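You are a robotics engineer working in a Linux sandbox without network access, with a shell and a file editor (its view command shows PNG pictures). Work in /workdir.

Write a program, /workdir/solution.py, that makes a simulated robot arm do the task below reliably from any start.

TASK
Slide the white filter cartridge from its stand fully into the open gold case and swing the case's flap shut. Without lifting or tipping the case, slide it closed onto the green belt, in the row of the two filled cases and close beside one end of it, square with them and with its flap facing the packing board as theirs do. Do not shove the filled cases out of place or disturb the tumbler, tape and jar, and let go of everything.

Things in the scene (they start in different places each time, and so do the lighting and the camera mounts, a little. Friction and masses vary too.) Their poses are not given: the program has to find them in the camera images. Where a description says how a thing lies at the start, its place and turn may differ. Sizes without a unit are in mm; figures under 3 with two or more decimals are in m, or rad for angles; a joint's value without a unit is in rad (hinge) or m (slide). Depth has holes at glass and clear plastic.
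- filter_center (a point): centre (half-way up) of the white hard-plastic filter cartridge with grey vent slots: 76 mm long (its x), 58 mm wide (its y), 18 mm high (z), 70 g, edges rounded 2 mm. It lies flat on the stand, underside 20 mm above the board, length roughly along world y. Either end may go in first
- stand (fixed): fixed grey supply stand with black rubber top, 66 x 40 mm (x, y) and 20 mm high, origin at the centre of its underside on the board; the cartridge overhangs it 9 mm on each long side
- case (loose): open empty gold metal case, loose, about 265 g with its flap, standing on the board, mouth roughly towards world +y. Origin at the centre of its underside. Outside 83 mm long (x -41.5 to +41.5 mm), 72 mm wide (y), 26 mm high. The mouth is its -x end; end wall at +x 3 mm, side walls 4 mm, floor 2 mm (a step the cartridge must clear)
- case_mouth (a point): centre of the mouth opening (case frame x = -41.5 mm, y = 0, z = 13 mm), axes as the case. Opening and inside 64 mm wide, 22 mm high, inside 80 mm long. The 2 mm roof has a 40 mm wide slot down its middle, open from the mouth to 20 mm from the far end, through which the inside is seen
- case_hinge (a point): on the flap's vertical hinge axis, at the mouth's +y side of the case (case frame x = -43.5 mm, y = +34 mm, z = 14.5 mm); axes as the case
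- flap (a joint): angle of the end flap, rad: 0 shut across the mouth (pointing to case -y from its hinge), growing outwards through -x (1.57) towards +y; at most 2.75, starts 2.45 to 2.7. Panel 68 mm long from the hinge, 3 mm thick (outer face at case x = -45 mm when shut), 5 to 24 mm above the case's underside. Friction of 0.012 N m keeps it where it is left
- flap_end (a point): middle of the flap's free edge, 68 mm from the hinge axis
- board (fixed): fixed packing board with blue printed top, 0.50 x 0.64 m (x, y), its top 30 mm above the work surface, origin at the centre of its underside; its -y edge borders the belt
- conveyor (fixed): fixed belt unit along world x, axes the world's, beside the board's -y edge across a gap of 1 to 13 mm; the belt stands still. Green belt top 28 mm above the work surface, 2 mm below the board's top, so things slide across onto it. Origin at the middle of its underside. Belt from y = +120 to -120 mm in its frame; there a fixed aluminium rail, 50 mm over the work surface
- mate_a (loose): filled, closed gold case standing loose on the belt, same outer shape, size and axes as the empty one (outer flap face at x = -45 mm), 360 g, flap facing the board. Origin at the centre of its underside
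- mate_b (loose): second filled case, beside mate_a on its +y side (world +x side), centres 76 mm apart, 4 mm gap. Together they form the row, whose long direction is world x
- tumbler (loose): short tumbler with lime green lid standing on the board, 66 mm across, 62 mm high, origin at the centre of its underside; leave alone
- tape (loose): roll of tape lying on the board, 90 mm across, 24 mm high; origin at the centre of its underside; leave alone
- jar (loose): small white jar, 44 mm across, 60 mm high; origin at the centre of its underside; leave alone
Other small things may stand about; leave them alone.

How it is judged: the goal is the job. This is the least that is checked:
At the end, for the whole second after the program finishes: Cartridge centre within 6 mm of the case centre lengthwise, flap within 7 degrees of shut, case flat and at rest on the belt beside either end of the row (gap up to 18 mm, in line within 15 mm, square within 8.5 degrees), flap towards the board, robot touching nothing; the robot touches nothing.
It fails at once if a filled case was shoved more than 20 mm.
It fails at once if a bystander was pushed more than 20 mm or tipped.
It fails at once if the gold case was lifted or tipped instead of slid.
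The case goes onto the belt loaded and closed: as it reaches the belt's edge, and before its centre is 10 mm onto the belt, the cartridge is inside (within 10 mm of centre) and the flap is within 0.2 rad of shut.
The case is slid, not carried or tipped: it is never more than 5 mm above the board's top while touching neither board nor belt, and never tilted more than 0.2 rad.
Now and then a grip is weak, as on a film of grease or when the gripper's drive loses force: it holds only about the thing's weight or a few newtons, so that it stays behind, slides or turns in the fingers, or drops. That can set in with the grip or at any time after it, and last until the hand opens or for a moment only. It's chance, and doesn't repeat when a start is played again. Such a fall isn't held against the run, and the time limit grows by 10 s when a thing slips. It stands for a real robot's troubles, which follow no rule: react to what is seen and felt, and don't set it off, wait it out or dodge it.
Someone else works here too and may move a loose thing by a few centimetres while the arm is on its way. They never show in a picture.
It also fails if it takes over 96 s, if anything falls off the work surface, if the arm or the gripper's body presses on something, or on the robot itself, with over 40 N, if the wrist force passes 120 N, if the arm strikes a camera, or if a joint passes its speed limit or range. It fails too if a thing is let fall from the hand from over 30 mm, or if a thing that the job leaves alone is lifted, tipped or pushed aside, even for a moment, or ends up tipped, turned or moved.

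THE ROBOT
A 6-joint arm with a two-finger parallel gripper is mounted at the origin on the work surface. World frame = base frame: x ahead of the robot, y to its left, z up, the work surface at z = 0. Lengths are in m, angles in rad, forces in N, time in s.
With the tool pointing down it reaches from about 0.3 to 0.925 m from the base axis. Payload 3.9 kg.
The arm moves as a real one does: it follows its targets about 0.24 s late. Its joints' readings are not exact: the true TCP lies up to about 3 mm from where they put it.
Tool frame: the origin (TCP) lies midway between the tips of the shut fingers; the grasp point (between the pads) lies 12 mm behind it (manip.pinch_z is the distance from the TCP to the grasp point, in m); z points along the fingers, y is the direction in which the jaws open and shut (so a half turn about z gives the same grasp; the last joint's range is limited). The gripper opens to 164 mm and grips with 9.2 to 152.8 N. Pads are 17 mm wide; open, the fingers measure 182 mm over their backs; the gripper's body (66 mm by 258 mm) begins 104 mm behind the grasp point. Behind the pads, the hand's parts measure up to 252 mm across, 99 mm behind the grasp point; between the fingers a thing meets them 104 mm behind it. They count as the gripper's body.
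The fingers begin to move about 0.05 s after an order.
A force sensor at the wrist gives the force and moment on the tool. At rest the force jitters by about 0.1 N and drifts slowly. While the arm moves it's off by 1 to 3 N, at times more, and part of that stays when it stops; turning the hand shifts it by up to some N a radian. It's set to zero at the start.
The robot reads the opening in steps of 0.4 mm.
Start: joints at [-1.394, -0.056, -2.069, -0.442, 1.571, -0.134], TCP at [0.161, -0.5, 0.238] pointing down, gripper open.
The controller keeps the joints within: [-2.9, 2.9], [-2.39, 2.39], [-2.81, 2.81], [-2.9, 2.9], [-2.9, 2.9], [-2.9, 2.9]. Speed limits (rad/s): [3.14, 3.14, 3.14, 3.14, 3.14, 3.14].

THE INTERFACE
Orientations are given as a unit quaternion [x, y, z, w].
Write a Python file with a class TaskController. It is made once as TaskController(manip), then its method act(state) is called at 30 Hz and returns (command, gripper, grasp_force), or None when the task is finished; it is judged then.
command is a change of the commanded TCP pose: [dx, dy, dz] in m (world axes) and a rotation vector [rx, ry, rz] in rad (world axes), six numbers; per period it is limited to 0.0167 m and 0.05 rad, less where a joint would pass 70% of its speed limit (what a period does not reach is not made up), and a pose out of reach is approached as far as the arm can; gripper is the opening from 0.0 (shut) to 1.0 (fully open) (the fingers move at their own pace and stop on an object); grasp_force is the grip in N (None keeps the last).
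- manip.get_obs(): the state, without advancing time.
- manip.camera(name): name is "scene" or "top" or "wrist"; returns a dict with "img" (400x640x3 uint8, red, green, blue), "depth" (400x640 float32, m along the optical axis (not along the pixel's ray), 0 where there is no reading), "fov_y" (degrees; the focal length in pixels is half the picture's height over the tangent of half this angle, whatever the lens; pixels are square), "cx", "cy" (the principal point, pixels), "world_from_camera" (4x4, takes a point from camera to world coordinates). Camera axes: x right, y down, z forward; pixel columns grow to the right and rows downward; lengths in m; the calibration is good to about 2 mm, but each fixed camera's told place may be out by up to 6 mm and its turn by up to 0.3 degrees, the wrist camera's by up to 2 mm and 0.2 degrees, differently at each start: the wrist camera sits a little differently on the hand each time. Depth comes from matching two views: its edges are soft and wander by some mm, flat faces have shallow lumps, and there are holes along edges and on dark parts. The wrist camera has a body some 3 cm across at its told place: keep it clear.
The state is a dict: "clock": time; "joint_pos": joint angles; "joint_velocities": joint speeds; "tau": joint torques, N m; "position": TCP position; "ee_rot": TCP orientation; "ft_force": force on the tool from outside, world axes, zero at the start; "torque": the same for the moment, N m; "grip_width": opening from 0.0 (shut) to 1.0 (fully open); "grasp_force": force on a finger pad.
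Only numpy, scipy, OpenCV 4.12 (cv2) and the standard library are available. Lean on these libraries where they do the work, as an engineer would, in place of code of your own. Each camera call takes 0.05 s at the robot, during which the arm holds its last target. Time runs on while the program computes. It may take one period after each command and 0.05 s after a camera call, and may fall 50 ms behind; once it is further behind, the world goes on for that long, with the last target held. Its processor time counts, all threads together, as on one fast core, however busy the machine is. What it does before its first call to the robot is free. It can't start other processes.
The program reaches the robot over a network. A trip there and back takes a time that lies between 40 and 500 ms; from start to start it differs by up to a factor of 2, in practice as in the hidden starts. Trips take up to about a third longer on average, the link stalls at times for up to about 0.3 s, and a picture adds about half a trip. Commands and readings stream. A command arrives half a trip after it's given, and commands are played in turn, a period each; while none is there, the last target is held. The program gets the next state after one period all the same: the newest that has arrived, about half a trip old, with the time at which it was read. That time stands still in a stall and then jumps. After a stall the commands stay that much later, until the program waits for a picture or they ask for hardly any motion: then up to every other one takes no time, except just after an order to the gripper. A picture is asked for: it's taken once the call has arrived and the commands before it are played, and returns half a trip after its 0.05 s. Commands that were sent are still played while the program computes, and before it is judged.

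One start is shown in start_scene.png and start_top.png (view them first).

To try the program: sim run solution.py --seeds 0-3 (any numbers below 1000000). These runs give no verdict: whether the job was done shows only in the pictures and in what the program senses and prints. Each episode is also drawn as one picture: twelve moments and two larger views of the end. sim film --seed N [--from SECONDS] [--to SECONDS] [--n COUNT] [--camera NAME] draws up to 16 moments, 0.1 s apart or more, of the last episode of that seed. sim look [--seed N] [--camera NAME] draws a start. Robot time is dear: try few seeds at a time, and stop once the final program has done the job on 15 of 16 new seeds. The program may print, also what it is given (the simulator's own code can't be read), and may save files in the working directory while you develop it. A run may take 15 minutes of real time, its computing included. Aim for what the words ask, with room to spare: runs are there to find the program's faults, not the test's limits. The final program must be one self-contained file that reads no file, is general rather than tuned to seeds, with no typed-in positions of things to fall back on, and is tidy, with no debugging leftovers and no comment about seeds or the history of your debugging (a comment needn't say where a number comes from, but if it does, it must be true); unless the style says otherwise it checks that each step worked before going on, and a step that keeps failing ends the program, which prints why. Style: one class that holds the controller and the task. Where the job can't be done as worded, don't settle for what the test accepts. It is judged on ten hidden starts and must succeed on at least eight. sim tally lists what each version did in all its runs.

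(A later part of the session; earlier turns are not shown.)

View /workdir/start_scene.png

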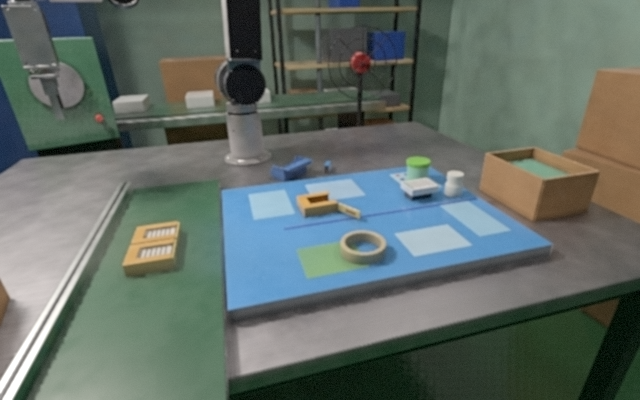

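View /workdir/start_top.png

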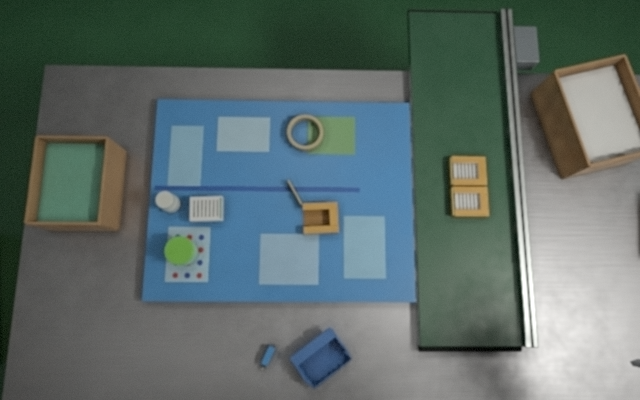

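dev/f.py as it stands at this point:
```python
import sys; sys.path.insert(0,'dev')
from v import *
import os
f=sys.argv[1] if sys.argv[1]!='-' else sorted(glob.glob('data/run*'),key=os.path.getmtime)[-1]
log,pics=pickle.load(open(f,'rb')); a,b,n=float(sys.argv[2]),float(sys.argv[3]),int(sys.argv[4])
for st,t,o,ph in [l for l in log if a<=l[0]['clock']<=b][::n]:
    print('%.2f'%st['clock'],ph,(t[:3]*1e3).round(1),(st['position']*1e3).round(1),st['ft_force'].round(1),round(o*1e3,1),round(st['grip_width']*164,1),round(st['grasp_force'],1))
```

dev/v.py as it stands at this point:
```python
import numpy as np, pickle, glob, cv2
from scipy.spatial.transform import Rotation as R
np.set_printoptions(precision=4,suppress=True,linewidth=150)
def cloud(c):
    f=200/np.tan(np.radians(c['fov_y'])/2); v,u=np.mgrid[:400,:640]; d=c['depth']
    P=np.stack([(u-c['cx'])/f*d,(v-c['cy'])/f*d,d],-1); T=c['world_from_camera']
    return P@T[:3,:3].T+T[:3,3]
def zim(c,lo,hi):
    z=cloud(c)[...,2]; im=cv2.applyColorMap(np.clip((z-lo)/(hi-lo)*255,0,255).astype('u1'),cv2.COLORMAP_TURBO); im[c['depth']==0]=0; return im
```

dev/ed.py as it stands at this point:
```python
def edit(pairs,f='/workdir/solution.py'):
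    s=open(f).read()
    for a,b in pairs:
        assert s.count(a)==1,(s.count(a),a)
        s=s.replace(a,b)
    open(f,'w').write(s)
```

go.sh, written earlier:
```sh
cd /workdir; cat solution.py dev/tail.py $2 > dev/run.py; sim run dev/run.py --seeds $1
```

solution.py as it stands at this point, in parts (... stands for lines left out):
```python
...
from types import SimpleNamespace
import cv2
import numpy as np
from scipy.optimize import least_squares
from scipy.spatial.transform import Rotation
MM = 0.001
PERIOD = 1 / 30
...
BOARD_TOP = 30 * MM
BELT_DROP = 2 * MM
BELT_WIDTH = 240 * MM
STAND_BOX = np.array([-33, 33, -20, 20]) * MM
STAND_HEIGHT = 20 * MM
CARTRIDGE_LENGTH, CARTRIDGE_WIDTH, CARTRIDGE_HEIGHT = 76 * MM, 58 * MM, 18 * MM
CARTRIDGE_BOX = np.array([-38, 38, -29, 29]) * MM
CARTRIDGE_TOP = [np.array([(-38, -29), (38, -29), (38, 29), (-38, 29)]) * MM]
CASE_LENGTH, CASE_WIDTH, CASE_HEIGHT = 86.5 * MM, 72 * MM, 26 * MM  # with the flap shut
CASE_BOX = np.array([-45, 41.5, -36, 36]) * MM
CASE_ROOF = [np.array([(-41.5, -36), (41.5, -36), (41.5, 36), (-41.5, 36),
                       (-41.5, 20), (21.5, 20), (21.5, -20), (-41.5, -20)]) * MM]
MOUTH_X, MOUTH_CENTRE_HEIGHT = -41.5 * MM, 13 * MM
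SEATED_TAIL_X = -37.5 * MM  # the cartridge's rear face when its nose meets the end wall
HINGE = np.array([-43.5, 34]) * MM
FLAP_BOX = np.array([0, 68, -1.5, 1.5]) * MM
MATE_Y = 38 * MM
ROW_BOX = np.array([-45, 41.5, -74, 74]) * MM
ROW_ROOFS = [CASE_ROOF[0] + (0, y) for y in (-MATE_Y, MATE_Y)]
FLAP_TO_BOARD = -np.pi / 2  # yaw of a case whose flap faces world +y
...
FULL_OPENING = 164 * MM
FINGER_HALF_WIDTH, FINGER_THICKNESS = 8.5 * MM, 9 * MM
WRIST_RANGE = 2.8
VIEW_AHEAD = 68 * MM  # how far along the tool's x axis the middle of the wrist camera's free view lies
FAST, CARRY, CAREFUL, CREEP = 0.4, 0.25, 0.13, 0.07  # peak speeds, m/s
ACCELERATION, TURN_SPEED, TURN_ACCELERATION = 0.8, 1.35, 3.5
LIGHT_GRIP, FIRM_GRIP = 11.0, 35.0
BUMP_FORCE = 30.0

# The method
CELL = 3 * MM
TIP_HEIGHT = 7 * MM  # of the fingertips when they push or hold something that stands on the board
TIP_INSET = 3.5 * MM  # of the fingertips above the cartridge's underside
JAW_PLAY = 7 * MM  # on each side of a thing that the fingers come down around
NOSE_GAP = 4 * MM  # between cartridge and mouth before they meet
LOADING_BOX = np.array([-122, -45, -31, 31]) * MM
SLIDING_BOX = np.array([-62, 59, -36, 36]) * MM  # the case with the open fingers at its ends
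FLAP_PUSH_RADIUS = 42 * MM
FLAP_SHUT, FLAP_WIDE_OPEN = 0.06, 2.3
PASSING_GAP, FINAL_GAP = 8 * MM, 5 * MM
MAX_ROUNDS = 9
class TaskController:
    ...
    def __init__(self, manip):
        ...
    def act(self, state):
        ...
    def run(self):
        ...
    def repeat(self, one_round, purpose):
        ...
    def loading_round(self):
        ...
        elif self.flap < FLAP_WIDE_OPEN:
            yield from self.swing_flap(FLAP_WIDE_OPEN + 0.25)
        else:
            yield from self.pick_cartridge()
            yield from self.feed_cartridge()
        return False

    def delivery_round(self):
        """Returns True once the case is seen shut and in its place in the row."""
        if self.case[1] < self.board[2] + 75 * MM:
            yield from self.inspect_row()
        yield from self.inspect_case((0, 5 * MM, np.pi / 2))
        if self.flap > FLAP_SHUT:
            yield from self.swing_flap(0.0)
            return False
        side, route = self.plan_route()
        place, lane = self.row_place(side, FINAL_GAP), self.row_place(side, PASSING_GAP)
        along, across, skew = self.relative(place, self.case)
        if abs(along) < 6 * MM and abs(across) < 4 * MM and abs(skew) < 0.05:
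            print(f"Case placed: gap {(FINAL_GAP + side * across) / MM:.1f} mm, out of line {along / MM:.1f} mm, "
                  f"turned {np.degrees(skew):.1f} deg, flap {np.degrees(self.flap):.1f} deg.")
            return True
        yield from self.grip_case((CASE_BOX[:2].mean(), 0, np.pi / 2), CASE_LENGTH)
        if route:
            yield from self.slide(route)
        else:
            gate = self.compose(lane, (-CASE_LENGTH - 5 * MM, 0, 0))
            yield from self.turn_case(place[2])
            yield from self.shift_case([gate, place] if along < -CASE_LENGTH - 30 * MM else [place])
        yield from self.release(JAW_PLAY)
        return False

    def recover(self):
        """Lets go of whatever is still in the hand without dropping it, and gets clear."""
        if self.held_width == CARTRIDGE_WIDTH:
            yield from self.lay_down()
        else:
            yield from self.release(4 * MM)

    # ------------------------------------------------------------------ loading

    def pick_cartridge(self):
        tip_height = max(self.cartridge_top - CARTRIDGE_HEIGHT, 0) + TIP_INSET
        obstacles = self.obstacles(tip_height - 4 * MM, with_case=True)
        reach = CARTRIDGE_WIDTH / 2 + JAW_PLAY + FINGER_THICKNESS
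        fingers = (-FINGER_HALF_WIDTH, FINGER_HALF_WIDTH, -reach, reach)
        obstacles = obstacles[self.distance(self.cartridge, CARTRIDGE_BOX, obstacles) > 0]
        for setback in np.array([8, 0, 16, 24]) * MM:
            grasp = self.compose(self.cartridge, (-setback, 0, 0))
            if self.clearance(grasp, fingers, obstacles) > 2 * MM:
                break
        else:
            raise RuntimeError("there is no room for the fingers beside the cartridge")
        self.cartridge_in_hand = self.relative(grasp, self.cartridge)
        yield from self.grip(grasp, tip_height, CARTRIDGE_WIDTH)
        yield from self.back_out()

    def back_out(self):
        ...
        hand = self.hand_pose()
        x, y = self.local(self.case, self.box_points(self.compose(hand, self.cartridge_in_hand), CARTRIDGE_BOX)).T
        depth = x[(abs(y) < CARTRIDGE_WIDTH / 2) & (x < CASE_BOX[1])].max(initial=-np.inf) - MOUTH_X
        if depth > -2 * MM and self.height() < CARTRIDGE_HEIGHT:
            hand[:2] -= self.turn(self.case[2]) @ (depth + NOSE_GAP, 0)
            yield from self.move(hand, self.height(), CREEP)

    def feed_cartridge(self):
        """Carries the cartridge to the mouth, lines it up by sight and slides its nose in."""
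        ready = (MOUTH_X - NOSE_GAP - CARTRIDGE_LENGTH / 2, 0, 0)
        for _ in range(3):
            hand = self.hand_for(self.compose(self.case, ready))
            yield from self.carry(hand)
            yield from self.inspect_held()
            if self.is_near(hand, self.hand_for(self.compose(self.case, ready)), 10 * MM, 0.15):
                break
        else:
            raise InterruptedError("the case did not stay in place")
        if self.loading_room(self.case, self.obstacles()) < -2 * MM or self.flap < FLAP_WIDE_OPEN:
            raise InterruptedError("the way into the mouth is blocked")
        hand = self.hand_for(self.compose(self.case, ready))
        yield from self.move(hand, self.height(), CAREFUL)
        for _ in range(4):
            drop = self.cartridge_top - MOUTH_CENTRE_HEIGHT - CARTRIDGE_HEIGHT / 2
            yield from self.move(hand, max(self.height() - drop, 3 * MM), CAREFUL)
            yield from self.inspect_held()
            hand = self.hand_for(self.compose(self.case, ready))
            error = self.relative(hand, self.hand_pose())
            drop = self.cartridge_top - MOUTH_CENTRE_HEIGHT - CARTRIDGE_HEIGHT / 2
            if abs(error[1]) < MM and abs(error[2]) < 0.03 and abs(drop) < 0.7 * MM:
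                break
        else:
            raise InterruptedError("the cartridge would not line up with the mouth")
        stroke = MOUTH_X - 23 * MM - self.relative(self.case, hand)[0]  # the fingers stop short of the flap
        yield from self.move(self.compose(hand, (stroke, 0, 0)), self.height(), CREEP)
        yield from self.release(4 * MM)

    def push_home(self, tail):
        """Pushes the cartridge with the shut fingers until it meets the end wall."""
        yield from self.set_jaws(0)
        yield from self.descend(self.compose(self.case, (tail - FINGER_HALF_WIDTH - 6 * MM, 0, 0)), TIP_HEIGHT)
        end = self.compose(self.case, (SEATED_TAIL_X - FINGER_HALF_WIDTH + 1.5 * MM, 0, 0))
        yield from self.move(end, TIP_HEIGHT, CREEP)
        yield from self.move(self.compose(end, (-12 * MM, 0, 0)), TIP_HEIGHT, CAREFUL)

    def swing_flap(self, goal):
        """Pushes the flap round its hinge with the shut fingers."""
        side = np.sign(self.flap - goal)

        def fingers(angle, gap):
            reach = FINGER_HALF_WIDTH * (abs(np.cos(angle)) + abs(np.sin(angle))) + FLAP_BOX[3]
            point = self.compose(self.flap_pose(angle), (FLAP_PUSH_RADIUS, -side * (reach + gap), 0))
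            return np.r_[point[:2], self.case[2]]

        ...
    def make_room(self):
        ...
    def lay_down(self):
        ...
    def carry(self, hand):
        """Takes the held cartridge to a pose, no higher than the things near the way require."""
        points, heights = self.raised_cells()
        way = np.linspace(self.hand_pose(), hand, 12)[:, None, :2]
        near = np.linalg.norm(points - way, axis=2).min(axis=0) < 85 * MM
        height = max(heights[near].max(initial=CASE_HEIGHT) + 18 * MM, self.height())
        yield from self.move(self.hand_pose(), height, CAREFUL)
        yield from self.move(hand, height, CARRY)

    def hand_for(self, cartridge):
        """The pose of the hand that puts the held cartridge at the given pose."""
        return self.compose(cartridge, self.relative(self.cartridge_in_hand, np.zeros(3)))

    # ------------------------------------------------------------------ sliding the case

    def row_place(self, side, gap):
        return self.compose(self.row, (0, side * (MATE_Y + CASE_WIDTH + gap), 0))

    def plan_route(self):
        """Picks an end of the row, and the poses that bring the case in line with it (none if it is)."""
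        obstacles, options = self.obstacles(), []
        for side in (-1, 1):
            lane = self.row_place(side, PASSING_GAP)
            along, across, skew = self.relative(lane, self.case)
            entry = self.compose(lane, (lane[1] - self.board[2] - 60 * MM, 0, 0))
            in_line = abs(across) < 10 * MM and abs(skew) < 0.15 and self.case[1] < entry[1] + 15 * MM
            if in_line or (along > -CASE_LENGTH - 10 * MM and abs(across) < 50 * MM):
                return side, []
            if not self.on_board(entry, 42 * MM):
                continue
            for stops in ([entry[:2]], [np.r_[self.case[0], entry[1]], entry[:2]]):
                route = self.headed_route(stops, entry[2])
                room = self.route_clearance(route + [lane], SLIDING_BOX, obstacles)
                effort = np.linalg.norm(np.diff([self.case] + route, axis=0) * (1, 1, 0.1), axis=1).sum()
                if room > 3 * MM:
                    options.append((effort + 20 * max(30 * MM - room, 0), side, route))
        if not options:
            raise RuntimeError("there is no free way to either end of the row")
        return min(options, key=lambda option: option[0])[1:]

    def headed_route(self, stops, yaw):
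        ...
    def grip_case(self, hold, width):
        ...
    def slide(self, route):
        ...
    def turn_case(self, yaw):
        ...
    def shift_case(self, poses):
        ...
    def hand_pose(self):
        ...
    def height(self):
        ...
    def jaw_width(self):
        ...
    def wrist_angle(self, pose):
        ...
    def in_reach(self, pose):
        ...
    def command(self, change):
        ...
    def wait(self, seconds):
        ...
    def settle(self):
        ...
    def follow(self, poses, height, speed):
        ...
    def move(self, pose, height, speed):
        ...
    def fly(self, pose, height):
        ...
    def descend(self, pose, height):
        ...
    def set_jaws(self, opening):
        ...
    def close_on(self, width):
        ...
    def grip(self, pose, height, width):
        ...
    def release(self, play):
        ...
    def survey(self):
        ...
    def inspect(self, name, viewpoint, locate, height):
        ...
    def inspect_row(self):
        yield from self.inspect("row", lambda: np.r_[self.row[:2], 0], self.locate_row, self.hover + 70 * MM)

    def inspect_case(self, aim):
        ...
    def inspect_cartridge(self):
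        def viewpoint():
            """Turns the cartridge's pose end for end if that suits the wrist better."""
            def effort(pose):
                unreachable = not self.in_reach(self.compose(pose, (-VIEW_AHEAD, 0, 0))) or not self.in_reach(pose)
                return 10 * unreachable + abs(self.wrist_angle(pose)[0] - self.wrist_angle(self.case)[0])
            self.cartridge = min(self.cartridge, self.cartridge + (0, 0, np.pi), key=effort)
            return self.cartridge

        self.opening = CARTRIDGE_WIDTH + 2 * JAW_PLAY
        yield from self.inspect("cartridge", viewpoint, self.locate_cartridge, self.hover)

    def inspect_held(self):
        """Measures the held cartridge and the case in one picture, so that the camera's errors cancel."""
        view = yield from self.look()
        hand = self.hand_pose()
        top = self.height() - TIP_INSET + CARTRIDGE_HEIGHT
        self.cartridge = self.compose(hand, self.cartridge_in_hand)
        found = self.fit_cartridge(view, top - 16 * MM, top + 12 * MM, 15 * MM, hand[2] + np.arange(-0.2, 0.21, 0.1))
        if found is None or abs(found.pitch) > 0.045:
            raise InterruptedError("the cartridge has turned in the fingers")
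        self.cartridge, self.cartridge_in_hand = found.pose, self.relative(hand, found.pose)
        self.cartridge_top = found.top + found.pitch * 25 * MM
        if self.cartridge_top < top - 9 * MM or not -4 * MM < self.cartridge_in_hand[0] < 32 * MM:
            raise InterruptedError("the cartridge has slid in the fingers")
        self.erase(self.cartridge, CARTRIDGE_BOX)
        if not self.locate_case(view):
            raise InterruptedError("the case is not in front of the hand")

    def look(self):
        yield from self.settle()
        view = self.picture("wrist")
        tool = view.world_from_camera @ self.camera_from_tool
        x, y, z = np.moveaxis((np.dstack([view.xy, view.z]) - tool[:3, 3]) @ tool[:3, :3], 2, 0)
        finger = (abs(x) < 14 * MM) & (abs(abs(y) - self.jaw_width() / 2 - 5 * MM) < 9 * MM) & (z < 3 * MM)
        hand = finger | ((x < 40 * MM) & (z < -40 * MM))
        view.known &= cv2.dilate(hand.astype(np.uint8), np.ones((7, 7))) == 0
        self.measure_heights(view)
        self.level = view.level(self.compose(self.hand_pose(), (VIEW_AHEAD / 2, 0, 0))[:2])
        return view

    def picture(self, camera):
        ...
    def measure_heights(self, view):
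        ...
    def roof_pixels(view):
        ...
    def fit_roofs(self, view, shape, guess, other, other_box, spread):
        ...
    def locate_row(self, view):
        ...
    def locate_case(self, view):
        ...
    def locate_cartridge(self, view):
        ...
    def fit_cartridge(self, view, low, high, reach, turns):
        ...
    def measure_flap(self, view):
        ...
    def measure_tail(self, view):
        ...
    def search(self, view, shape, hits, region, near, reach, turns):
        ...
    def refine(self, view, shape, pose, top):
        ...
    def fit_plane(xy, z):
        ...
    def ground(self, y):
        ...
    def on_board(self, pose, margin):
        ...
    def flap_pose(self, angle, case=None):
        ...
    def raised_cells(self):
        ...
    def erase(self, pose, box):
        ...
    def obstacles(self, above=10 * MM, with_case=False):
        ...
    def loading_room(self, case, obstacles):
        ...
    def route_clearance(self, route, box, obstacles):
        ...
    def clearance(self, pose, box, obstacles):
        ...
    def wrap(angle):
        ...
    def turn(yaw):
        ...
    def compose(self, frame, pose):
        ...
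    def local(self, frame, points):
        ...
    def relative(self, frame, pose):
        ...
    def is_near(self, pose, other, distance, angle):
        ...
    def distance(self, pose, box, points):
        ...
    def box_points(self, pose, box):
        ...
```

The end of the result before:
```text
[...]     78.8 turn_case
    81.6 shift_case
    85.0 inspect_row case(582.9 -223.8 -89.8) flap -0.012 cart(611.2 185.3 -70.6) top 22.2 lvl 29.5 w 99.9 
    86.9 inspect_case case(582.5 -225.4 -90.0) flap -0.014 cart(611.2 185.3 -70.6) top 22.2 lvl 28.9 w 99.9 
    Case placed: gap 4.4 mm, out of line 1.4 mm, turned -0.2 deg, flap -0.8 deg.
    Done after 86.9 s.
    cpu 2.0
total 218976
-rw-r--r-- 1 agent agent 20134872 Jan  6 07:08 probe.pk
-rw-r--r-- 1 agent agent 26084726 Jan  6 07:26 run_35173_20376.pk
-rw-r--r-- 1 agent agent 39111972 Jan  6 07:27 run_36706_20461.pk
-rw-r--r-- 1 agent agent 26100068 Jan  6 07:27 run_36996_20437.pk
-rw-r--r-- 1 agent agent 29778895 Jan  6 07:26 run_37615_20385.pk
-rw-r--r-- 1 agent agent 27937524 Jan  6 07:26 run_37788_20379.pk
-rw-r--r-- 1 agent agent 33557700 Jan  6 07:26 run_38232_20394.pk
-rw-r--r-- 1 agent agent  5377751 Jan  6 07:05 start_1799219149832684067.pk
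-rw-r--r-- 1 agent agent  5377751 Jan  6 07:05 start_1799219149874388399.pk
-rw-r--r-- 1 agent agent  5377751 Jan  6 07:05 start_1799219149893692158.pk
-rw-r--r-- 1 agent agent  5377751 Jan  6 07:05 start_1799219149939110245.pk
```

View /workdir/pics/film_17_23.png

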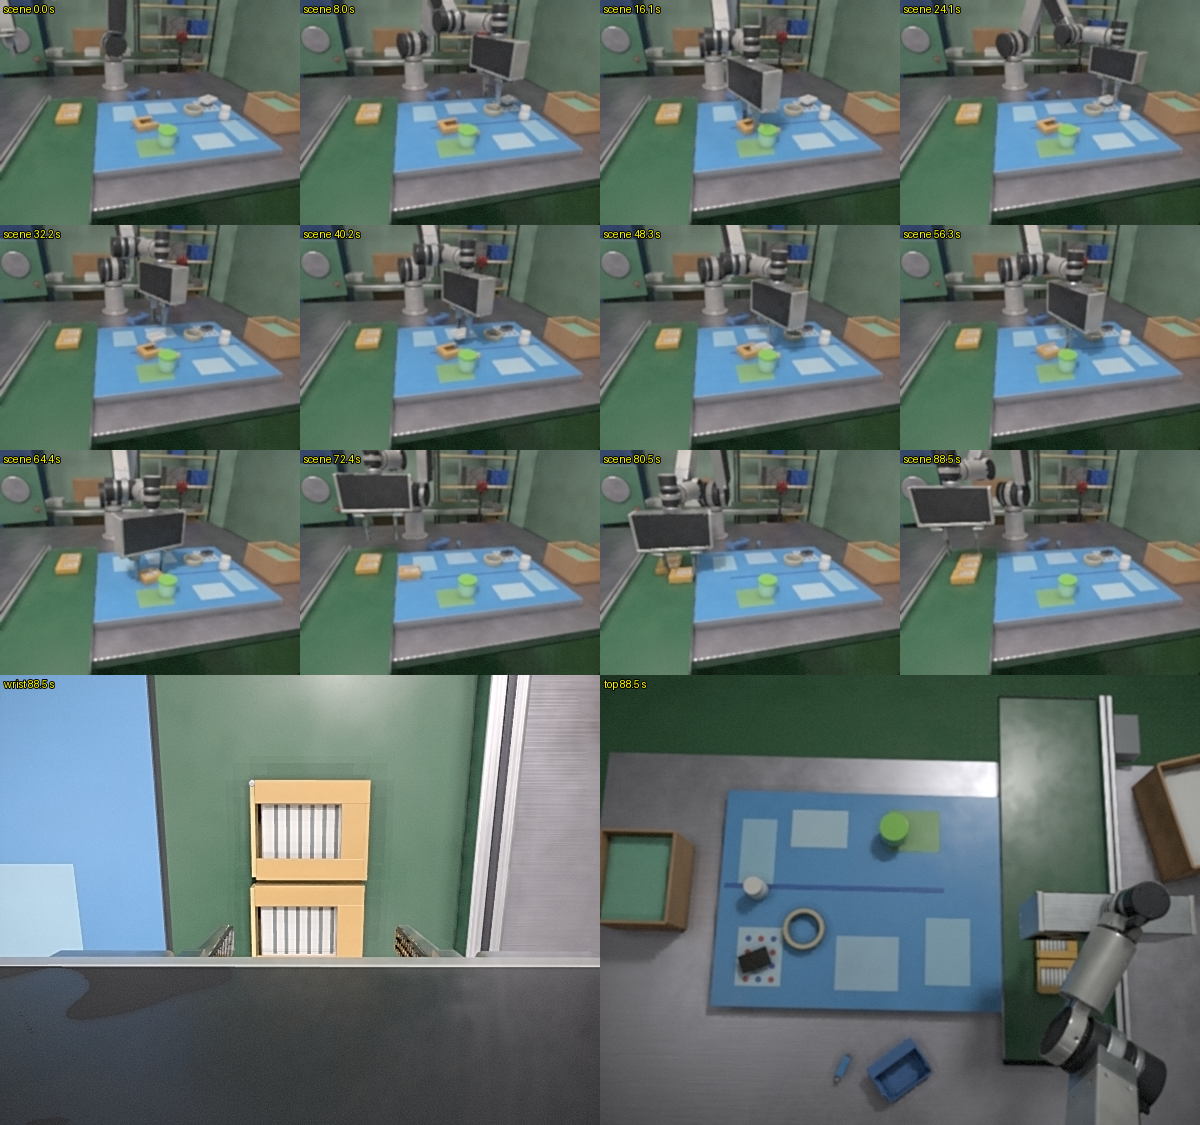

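```bash
cd /workdir; python3 dev/f.py data/run_38232_20394.pk 10.8 14.9 4; echo;  python3 dev/f.py data/run_36706_20461.pk 23.7 27 4; echo; python3 dev/f.py data/run_37615_20385.pk 10 12 3; python3 - <<'E'
import sys; sys.path.insert(0,'dev')
from v import *
o=[]
for f,ks in(('data/run_38232_20394.pk',(4,5,6,7)),('data/run_36706_20461.pk',(3,4,10,11))):
    log,pics=pickle.load(open(f,'rb'))
    print([round(p[1]['clock'],1) for p in pics])
    o.append(np.vstack([pics[k][3]['img'][:260,:,::-1] for k in ks]))
cv2.imwrite('m.png',np.hstack(o))
E
```

View /workdir/m.png

```text
10.81 close_on [456.8 433.3  53.8] [456.7 433.3  53.7] [0.4 0.2 0.1] 43.0 72.0 0.0
10.94 close_on [456.8 433.3  53.8] [456.7 433.2  53.5] [ 0.2 -0.2  0.2] 43.0 70.4 0.0
11.07 feed_cartridge [456.8 433.3  54.2] [456.7 433.2  53.4] [-0.4  0.3  0.9] 43.0 57.7 35.0
11.21 feed_cartridge [456.8 433.3  62.6] [456.7 433.3  53.5] [-0.5  0.2  0.8] 43.0 57.7 35.0
11.34 feed_cartridge [456.8 433.3  77.9] [456.6 433.2  53.5] [ 0.7 -0.1 -1.1] 43.0 57.7 35.0
11.47 feed_cartridge [456.8 433.3  94.5] [455.5 432.3  57.6] [ 0.2 -0.2 -1.3] 43.0 57.7 35.0
11.61 feed_cartridge [456.8 433.3 107. ] [456.2 432.9  69.7] [-0.7 -1.  -1. ] 43.0 57.7 35.0
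11.73 feed_cartridge [456.8 433.3 110.4] [456.7 433.2  83.5] [-0.4 -0.5 -0.1] 43.0 57.7 35.0
11.88 feed_cartridge [456.8 433.3 110.4] [456.9 433.4  98. ] [0.8 0.1 0.9] 43.0 57.7 35.0
12.01 feed_cartridge [457.1 431.2 110.4] [456.9 433.4 105.9] [ 0.2 -0.4  0.7] 43.0 57.7 35.0
12.13 feed_cartridge [458.5 422.5 110.4] [456.7 433.2 108.5] [ 0.7  0.  -0.3] 43.0 57.7 35.0
12.28 feed_cartridge [460.9 407.8 110.4] [457.3 432.2 110. ] [ 0.9  1.5 -0.3] 43.0 57.7 35.0
12.41 feed_cartridge [464.1 388.  110.4] [458.  426.4 110.1] [-0.4  0.2 -0.9] 43.0 57.7 35.0
12.53 feed_cartridge [468.1 363.9 110.4] [459.6 416.  110.1] [-0.4  0.7 -0. ] 43.0 57.7 35.0
12.68 feed_cartridge [472.5 336.5 110.4] [462.6 398.6 110.1] [0.6 0.5 0. ] 43.0 57.7 35.0
12.79 feed_cartridge [477.4 306.5 110.4] [465.7 380.3 110.2] [0.3 1.6 1. ] 43.0 57.7 35.0
12.93 feed_cartridge [482.5 274.9 110.4] [470.1 354.1 110.2] [-0.9  1.2  0.2] 43.0 57.7 35.0
13.06 feed_cartridge [487.8 242.5 110.4] [474.6 327.9 110.2] [1.5 0.4 0.5] 43.0 57.7 35.0
13.20 feed_cartridge [493.  210.3 110.4] [479.9 296.  110.2] [0.  1.1 0.9] 43.0 57.7 35.0
13.33 feed_cartridge [498.1 179.  110.4] [485.1 264.5 110.2] [ 0.2  0.7 -0.6] 43.0 57.7 35.0
13.47 feed_cartridge [502.9 149.6 110.4] [490.6 230.5 110.2] [-0.4 -0.3  0.4] 43.0 57.7 35.0
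13.61 feed_cartridge [507.2 122.9 110.4] [495.7 198.9 110.2] [ 0.4 -1.5 -0.1] 43.0 57.7 35.0
13.73 feed_cartridge [511.   99.8 110.4] [500.3 170.5 110.2] [0.3 0.7 0.6] 43.0 57.7 35.0
13.87 feed_cartridge [514.   81.2 110.4] [504.8 142.2 110.2] [-0.7 -0.9 -1.4] 43.0 57.7 35.0
14.00 feed_cartridge [516.2  67.9 110.4] [508.7 116.9 110.2] [ 0.5  0.2 -2. ] 43.0 57.7 35.0
14.14 feed_cartridge [517.3  60.8 110.4] [512.2  94.2 110.2] [ 0.9 -0.6 -1.1] 43.0 57.7 35.0
14.28 feed_cartridge [517.5  59.9 110.4] [514.7  77.8 110.2] [-0.2 -0.4  0.1] 43.0 57.7 35.0
14.41 feed_cartridge [517.5  59.9 110.4] [516.2  67.2 110.2] [-0.2 -0.  -0.4] 43.0 57.7 35.0
14.53 inspect_held [517.5  59.9 110.4] [516.7  62.5 110.1] [ 0.3 -0.5 -0.9] 43.0 57.7 35.0
14.68 inspect_held [517.5  59.9 110.4] [517.   60.7 110.2] [ 0.2 -0.  -0.2] 43.0 57.7 35.0
14.79 inspect_held [517.5  59.9 110.4] [517.   60.2 110.1] [ 0.3  0.6 -0.8] 43.0 57.7 35.0

23.70 close_on [446.7 457.6  52.6] [446.7 457.6  52.6] [-0.1  0.5  0. ] 43.0 72.0 0.0
23.82 close_on [446.7 457.6  52.6] [446.7 457.6  52.5] [ 0.1  0.4 -0.2] 43.0 70.8 0.0
23.97 feed_cartridge [446.7 457.6  53. ] [446.6 457.6  52.4] [-0.2 -0.2  1. ] 43.0 57.7 35.0
24.09 feed_cartridge [446.7 457.6  60.2] [446.7 457.6  52.5] [-0.3 -0.1  1. ] 43.0 57.7 35.0
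24.23 feed_cartridge [446.7 457.6  69.5] [446.6 457.5  52.4] [ 0.6  0.4 -1.1] 43.0 57.7 35.0
24.37 feed_cartridge [446.7 457.6  72.7] [445.6 456.7  55.6] [ 0.1  0.1 -2.4] 43.0 57.7 26.2
24.50 feed_cartridge [446.7 457.6  72.7] [446.2 457.3  63.8] [ 0.3  0.2 -0.1] 43.0 57.7 35.0
24.63 feed_cartridge [448.1 455.4  72.7] [446.6 457.6  69.4] [-0.1  0.1 -0.3] 43.0 57.7 35.0
24.77 feed_cartridge [453.7 446.2  72.7] [446.5 457.5  71.4] [-0.4  0.5 -0.2] 43.0 57.7 35.0
24.90 feed_cartridge [463.  431.   72.7] [447.9 456.3  72.4] [-0.7  0.4 -1.1] 43.0 57.7 35.0
25.03 feed_cartridge [475.3 410.8  72.7] [451.8 450.   72.6] [-0.1  0.8 -1. ] 43.0 57.7 35.0
25.15 feed_cartridge [490.  386.8  72.7] [457.9 439.7  72.5] [-1.1  0.6 -1.3] 43.0 57.7 35.0
25.30 feed_cartridge [506.2 360.3  72.7] [469.7 420.6  72.4] [-1.   0.7 -1. ] 43.0 57.7 35.0
25.43 feed_cartridge [523.3 332.3  72.7] [482.9 399.2  72.5] [-1.1  1.6 -1.1] 43.0 57.7 35.0
25.57 feed_cartridge [540.6 304.   72.7] [498.1 374.5  72.4] [-0.4  0.1 -1.6] 43.0 57.7 35.0
25.70 feed_cartridge [557.3 276.6  72.7] [514.5 347.8  72.5] [-1.2  1.4  0.2] 43.0 57.7 35.0
25.82 feed_cartridge [572.8 251.2  72.7] [530.5 321.9  72.4] [-1.3  0.3 -2.9] 43.0 57.7 35.0
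25.97 feed_cartridge [586.4 229.   72.7] [547.8 292.4  72.6] [-1.1  0.1 -2.3] 43.0 57.7 35.0
26.10 feed_cartridge [597.3 211.1  72.7] [563.8 266.2  72.9] [-1.8 -0.8 -1. ] 43.0 57.7 35.0
26.23 feed_cartridge [604.9 198.7  72.7] [578.1 242.5  72.9] [-0.3  0.6 -1. ] 43.0 57.7 35.0
26.37 feed_cartridge [608.4 193.   72.7] [590.3 222.6  72.7] [ 0.6  0.4 -1. ] 43.0 57.7 35.0
26.49 feed_cartridge [608.5 192.8  72.7] [599.  208.3  72.6] [0.6 0.4 0.1] 43.0 57.7 35.0
26.63 inspect_held [608.5 192.8  72.7] [605.  198.4  72.5] [ 0.7 -0.4 -0.9] 43.0 57.7 35.0
26.77 inspect_held [608.5 192.8  72.7] [607.2 194.7  72.4] [-0.4 -0.2 -0.9] 43.0 57.7 35.0
26.90 inspect_held [608.5 192.8  72.7] [607.9 193.5  72.4] [-0.   0.5 -1. ] 43.0 57.7 35.0

10.09 close_on [567.3 175.3  52.6] [567.3 175.3  52.4] [0.3 0.3 0.1] 43.0 72.0 0.0
10.19 close_on [567.3 175.3  52.6] [567.2 175.3  52.3] [0.4 0.  0.1] 43.0 70.8 0.0
10.29 close_on [567.3 175.3  52.6] [567.3 175.3  52.3] [ 0.6 -0.2  0.1] 43.0 59.3 0.0
10.38 feed_cartridge [567.3 175.3  55.8] [567.3 175.2  52.3] [-0.1  0.5  0.2] 43.0 57.7 35.0
10.49 feed_cartridge [567.3 175.3  62.7] [567.3 175.3  52.3] [0.  0.6 0.3] 43.0 57.7 35.0
10.57 feed_cartridge [567.3 175.3  69.5] [567.3 175.3  52.3] [-0.1  0.7  0.3] 43.0 57.7 35.0
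10.69 feed_cartridge [567.3 175.3  72.7] [567.3 175.3  52.3] [ 0.3  0.3 -0.2] 43.0 58.1 11.1
10.78 feed_cartridge [567.3 175.3  72.7] [567.2 175.2  52.3] [ 0.8  0.4 -0.2] 43.0 58.1 3.6
10.89 feed_cartridge [567.3 175.3  72.7] [566.  175.   53.9] [ 0.2 -0.1 -1.3] 43.0 58.1 3.5
10.98 feed_cartridge [567.4 172.6  72.7] [566.2 175.   58.6] [-0.7  0.6 -0.5] 43.0 58.1 3.5
11.09 feed_cartridge [567.6 165.4  72.7] [566.8 175.1  65.2] [ 0.6 -0.3  0.5] 43.0 56.9 0.0
11.19 release [567.6 165.4  72.7] [567.3 175.2  69.3] [0.5 0.1 0.2] 43.0 44.6 0.0
11.29 release [567.6 165.4  72.7] [567.2 174.8  70.9] [ 0.6  0.3 -0.2] 43.0 43.4 0.0
11.39 release [567.6 165.4  72.7] [567.9 172.5  72.1] [ 0.5  0.4 -0.1] 51.0 43.0 0.0
11.49 release [567.6 165.4  72.7] [568.4 169.1  72.7] [-0.5 -0.2 -0.1] 51.0 44.2 0.0
11.59 release [567.6 165.4  73.1] [568.  167.   72.5] [0.2 0.5 0.2] 51.0 50.1 0.0
11.69 release [567.6 165.4  78.3] [567.8 166.   72.4] [ 0.4  0.2 -0.2] 51.0 50.9 0.0
11.78 release [567.6 165.4  87.3] [567.6 165.6  72.3] [ 0.4 -0.  -0.1] 51.0 50.9 0.0
11.88 release [567.6 165.4  97.3] [567.4 165.4  73.1] [ 0.1  0.1 -0.5] 51.0 50.9 0.0
11.97 release [567.6 165.4 105.4] [566.4 165.2  75.6] [-0.4 -0.  -0.9] 51.0 50.9 0.0
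[0.0, 0.0, 2.7, 5.7, 8.4, 14.9, 20.9, 22.7, 27.9, 29.6, 33.1, 39.1, 47.5, 49.7, 63.2, 65.4, 74.8, 76.7]
[0.0, 0.0, 2.6, 5.3, 6.7, 9.3, 11.8, 18.9, 21.2, 26.9, 33.7, 35.5, 41.1, 42.8, 46.4, 52.4, 60.8, 73.4, 75.4, 85.0, 86.9]
```

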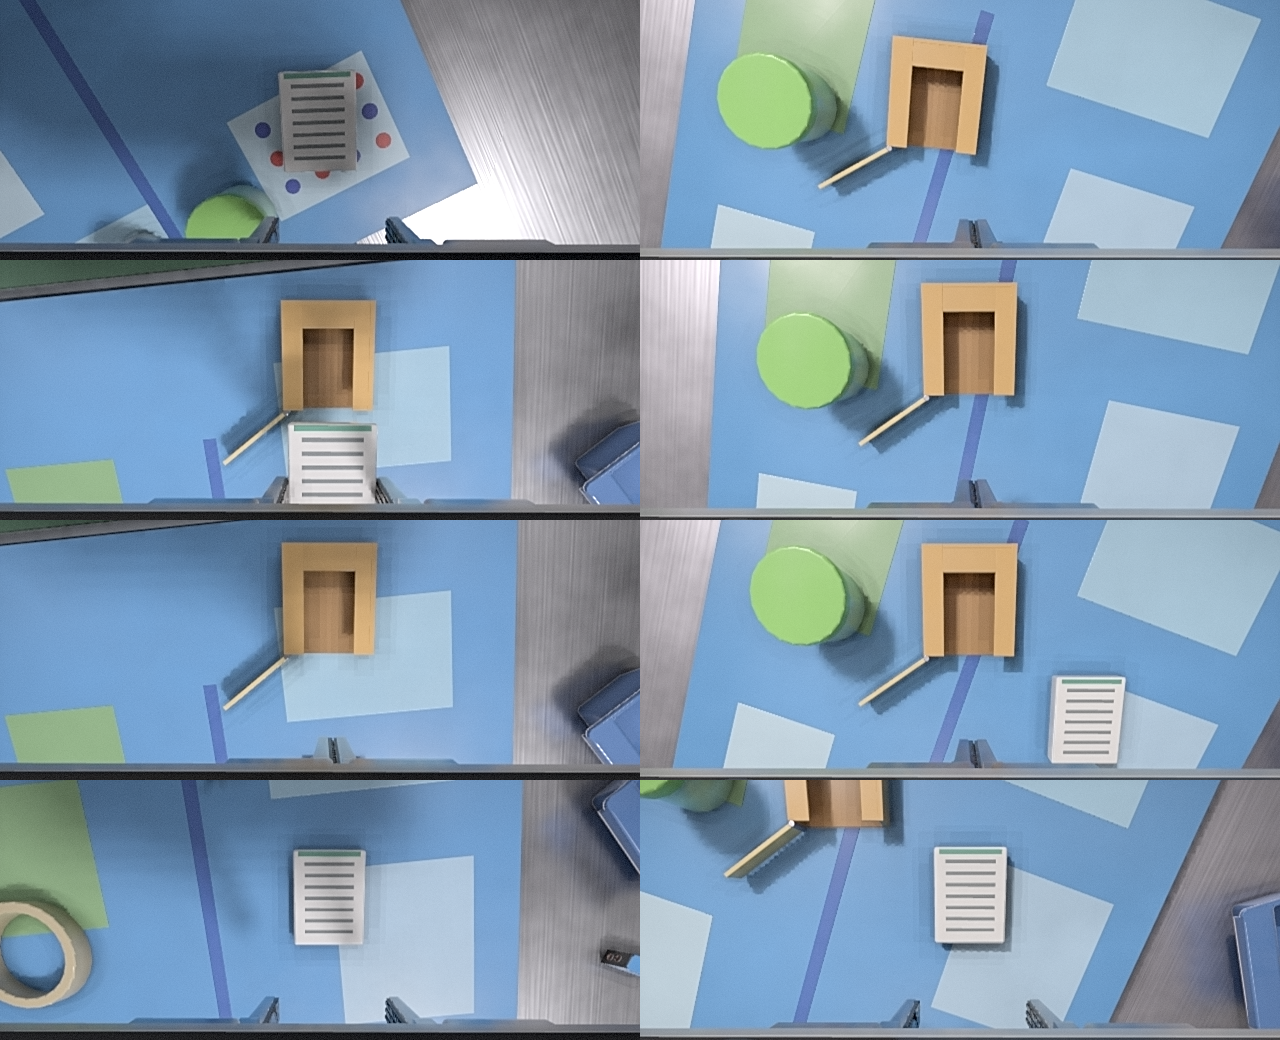

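```bash
cd /workdir; python3 - <<'E'
import sys,re; sys.path.insert(0,'dev')
from ed import edit
s=open('solution.py').read()
def between(a,b): i=s.index(a); return s[i:s.index(b,i)]
edit([
(between("    def delivery_round","    def recover"),'''    def delivery_round(self):
        """Returns True once the case is seen shut and in its place in the row."""
        if self.lane_side():
            view = yield from self.inspect_row()
            if self.locate_case(view) and self.check_placed():
                return True
        yield from self.inspect_case((0, 5 * MM, np.pi / 2))
        if self.check_placed():
            return True
        if self.flap > FLAP_SHUT:
            yield from self.swing_flap(0.0)
            return False
        side = self.lane_side()
        route = None if side else self.plan_route()
        yield from self.grip_case((CASE_BOX[:2].mean(), 0, np.pi / 2), CASE_LENGTH)
        yield from self.join_row(side) if side else self.slide(route)
        yield from self.release(JAW_PLAY)
        return False

    def check_placed(self):
        side = self.lane_side()
        along, across, skew = self.relative(self.row_place(side, FINAL_GAP), self.case)
        placed = side and abs(along) < 6 * MM and abs(across) < 4 * MM and abs(skew) < 0.05 and self.flap < FLAP_SHUT
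        if placed:
            print(f"Case placed: gap {(FINAL_GAP + side * across) / MM:.1f} mm, out of line {along / MM:.1f} mm, "
                  f"turned {np.degrees(skew):.1f} deg, flap {np.degrees(self.flap):.1f} deg.")
        return placed

'''),
(between("    def plan_route","            for stops in"),'''    def lane_entry(self, side):
        """The last pose on the board of a case on its straight way to one end of the row."""
        lane = self.row_place(side, PASSING_GAP)
        return self.compose(lane, (lane[1] - self.board[2] - 60 * MM, 0, 0))

    def lane_side(self):
        """The end of the row (-1 or 1) that the case is lined up with or already beside, else 0."""
        for side in (-1, 1):
            along, across, skew = self.relative(self.lane_entry(side), self.case)
            lined_up = along > -20 * MM and abs(across) < 10 * MM and abs(skew) < 0.15
            if lined_up or (self.case[1] < self.board[2] and abs(across) < 50 * MM):
                return side
        return 0

    def join_row(self, side):
        """Slides the gripped case down its lane, closing the gap only once it is past the row's corner."""
        place = self.row_place(side, FINAL_GAP)
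        gate = self.compose(self.row_place(side, PASSING_GAP), (-CASE_LENGTH - 5 * MM, 0, 0))
        yield from self.turn_case(place[2])
        yield from self.shift_case([gate, place] if self.relative(gate, self.case)[0] < -5 * MM else [place])

    def plan_route(self):
        """The easiest free route that lines the case up with an end of the row."""
        obstacles, options = self.obstacles(), []
        for side in (-1, 1):
            lane, entry = self.row_place(side, PASSING_GAP), self.lane_entry(side)
            if not self.on_board(entry, 42 * MM):
                continue
'''),
("max(30 * MM - room, 0), side, route))","max(30 * MM - room, 0), route))"),
("key=lambda option: option[0])[1:]","key=lambda option: option[0])[1]"),
(between("    def feed_cartridge","    def push_home"),'''    def feed_cartridge(self):
        """Carries the cartridge to the mouth, lines it up by sight and slides its nose in."""
        for _ in range(3):
            yield from self.carry(self.hand_at_mouth())
            held = yield from self.inspect_held()
            if self.is_near(self.hand_pose(), self.hand_at_mouth(), 10 * MM, 0.15):
                break
        else:
            raise InterruptedError("the case did not stay in place")
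        if self.loading_room(self.case, self.obstacles()) < -2 * MM or self.flap < FLAP_WIDE_OPEN:
            raise InterruptedError("the way into the mouth is blocked")
        yield from self.move(self.hand_at_mouth(), self.height(), CAREFUL)
        for _ in range(4):
            if held.slipped:
                yield from self.regrip(held.top - CARTRIDGE_HEIGHT)
                height = TIP_INSET + FEED_TOP - CARTRIDGE_HEIGHT
            else:
                height = self.height() + FEED_TOP - held.nose_top
            yield from self.move(self.hand_at_mouth(), height, CAREFUL)
            held = yield from self.inspect_held()
            _, across, skew = self.relative(self.hand_at_mouth(), self.hand_pose())
            if not held.slipped and abs(across) < MM and abs(skew) < 0.03 and abs(held.nose_top - FEED_TOP) < 0.7 * MM:
                break
        else:
            raise InterruptedError("the cartridge would not line up with the mouth")
        hand = self.hand_at_mouth()
        stroke = MOUTH_X - 23 * MM - self.relative(self.case, hand)[0]  # the fingers stop short of the flap
        yield from self.move(self.compose(hand, (stroke, 0, 0)), self.height(), CREEP)
        yield from self.release(4 * MM)

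    def regrip(self, drop):
        """Sets a cartridge that has slipped in the fingers down on the board and takes it afresh."""
        print(f"At {self.state['clock']:.1f} s the cartridge has shifted in the fingers.")
        self.grip_force = LIGHT_GRIP
        yield from self.move(self.hand_at_mouth(), max(self.height() - drop + MM, TIP_INSET), CREEP)
        self.held_width = None
        yield from self.set_jaws(CARTRIDGE_WIDTH + 8 * MM)
        self.cartridge_in_hand = np.r_[GRASP_SETBACKS[0], self.cartridge_in_hand[1:]]
        yield from self.move(self.hand_at_mouth(), TIP_INSET, CREEP)
        yield from self.close_on(CARTRIDGE_WIDTH)

'''),
(between("    def hand_for","    # ------------------------------------------------------------------ sliding"),'''    def hand_at_mouth(self):
        """The pose of the hand that puts the held cartridge's nose just in front of the mouth."""
        cartridge = self.compose(self.case, (MOUTH_X - NOSE_GAP - CARTRIDGE_LENGTH / 2, 0, 0))
        return self.compose(cartridge, self.relative(self.cartridge_in_hand, np.zeros(3)))

'''),
(between("        found = self.fit_cartridge(view, top - 16","    def look(self)"),'''        held = self.fit_cartridge(view, top - 26 * MM, top + 14 * MM, 18 * MM, hand[2] + np.arange(-0.2, 0.21, 0.1))
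        if held is None or abs(held.pitch) > 0.4:
            raise InterruptedError("the cartridge has turned in the fingers")
        self.cartridge, self.cartridge_in_hand = held.pose, self.relative(hand, held.pose)
        held.nose_top = held.top + held.pitch * 25 * MM
        held.slipped = abs(held.pitch) > 0.045 or abs(held.top - top) > 4 * MM or self.cartridge_in_hand[0] < -3 * MM
        self.erase(self.cartridge, CARTRIDGE_BOX)
        if not self.locate_case(view):
            raise InterruptedError("the case is not in front of the hand")
        return held

'''),
("""        yield from self.inspect("row", lambda: np.r_[self.row[:2], 0], self.locate_row, self.hover + 70 * MM)
""","""        def viewpoint():
            return np.r_[self.compose(self.row, (0, self.lane_side() * MATE_Y, 0))[:2], 0]

        return (yield from self.inspect("row", viewpoint, self.locate_row, self.hover + 70 * MM))
"""),
("for setback in np.array([8, 0, 16, 24]) * MM:","for setback in GRASP_SETBACKS:"),
("MOUTH_X, MOUTH_CENTRE_HEIGHT = -41.5 * MM, 13 * MM","MOUTH_X = -41.5 * MM"),
("NOSE_GAP = 4","GRASP_SETBACKS = np.array([8, 0, 16, 24]) * MM  # of the fingers behind the cartridge's centre, best first\nFEED_TOP = 22 * MM  # height of the cartridge's top when it is centred in the mouth\nNOSE_GAP = 4"),
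("max(initial=CASE_HEIGHT) + 18 * MM","max(initial=CASE_HEIGHT) + 24 * MM"),
("""        for _ in range(3):
            yield from self.carry(""","""        for _ in range(3):
            yield from self.carry("""),
])
E
bash dev/go.sh 17,23,40,41,42,43 > out.txt; grep -E "^seed.*:|peaks|At |Done|Gave|placed|make_room|lay_down|Error|File" out.txt
```

```text
seed 17: ran (62.66 s, 0.14 s of it while the program computed)
  peaks (forces smoothed over 0.04 s; joint_speed as a share of its limit): {'wrist_N': 5.68, 'joint_speed': 0.57}
    Case placed: gap 4.5 mm, out of line 1.0 mm, turned -0.1 deg, flap -0.7 deg.
    Done after 61.0 s.
seed 23: ran (72.08 s, 0.17 s of it while the program computed)
  peaks (forces smoothed over 0.04 s; joint_speed as a share of its limit): {'wrist_N': 5.06, 'joint_speed': 0.54}; upsets: ['case was moved 27 mm at 3.8 s']
    17.2 make_room
    Case placed: gap 5.2 mm, out of line 1.2 mm, turned 0.3 deg, flap -0.6 deg.
    Done after 70.4 s.
seed 40: ran (67.83 s, 0.15 s of it while the program computed)
  peaks (forces smoothed over 0.04 s; joint_speed as a share of its limit): {'wrist_N': 4.66, 'joint_speed': 0.55}
    At 11.2 s the grip was lost.
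    Case placed: gap 4.2 mm, out of line -0.2 mm, turned -0.5 deg, flap -0.7 deg.
    Done after 66.2 s.
seed 41: ran (57.3 s, 0.15 s of it while the program computed)
  peaks (forces smoothed over 0.04 s; joint_speed as a share of its limit): {'wrist_N': 4.42, 'joint_speed': 0.62}; upsets: ['case was moved 15 mm at 4.2 s']
    Case placed: gap 4.6 mm, out of line 1.8 mm, turned 0.5 deg, flap -0.7 deg.
    Done after 55.7 s.
seed 42: ran (58.45 s, 0.09 s of it while the program computed)
  peaks (forces smoothed over 0.04 s; joint_speed as a share of its limit): {'wrist_N': 2.91, 'joint_speed': 0.55}
    Case placed: gap 4.1 mm, out of line 0.6 mm, turned 0.6 deg, flap -0.2 deg.
    Done after 56.8 s.
seed 43: ran (62.12 s, 0.16 s of it while the program computed)
  peaks (forces smoothed over 0.04 s; joint_speed as a share of its limit): {'wrist_N': 4.3, 'joint_speed': 0.53}
    Case placed: gap 4.6 mm, out of line 1.8 mm, turned -0.0 deg, flap -0.7 deg.
    Done after 60.4 s.
seed 17 drawn, picture: /workdir/pics/film_23_17.png
seed 23 drawn, picture: /workdir/pics/film_23_23.png
seed 40 drawn, picture: /workdir/pics/film_23_40.png
seed 41 drawn, picture: /workdir/pics/film_23_41.png
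seed 42 drawn, picture: /workdir/pics/film_23_42.png
seed 43 drawn, picture: /workdir/pics/film_23_43.png
```

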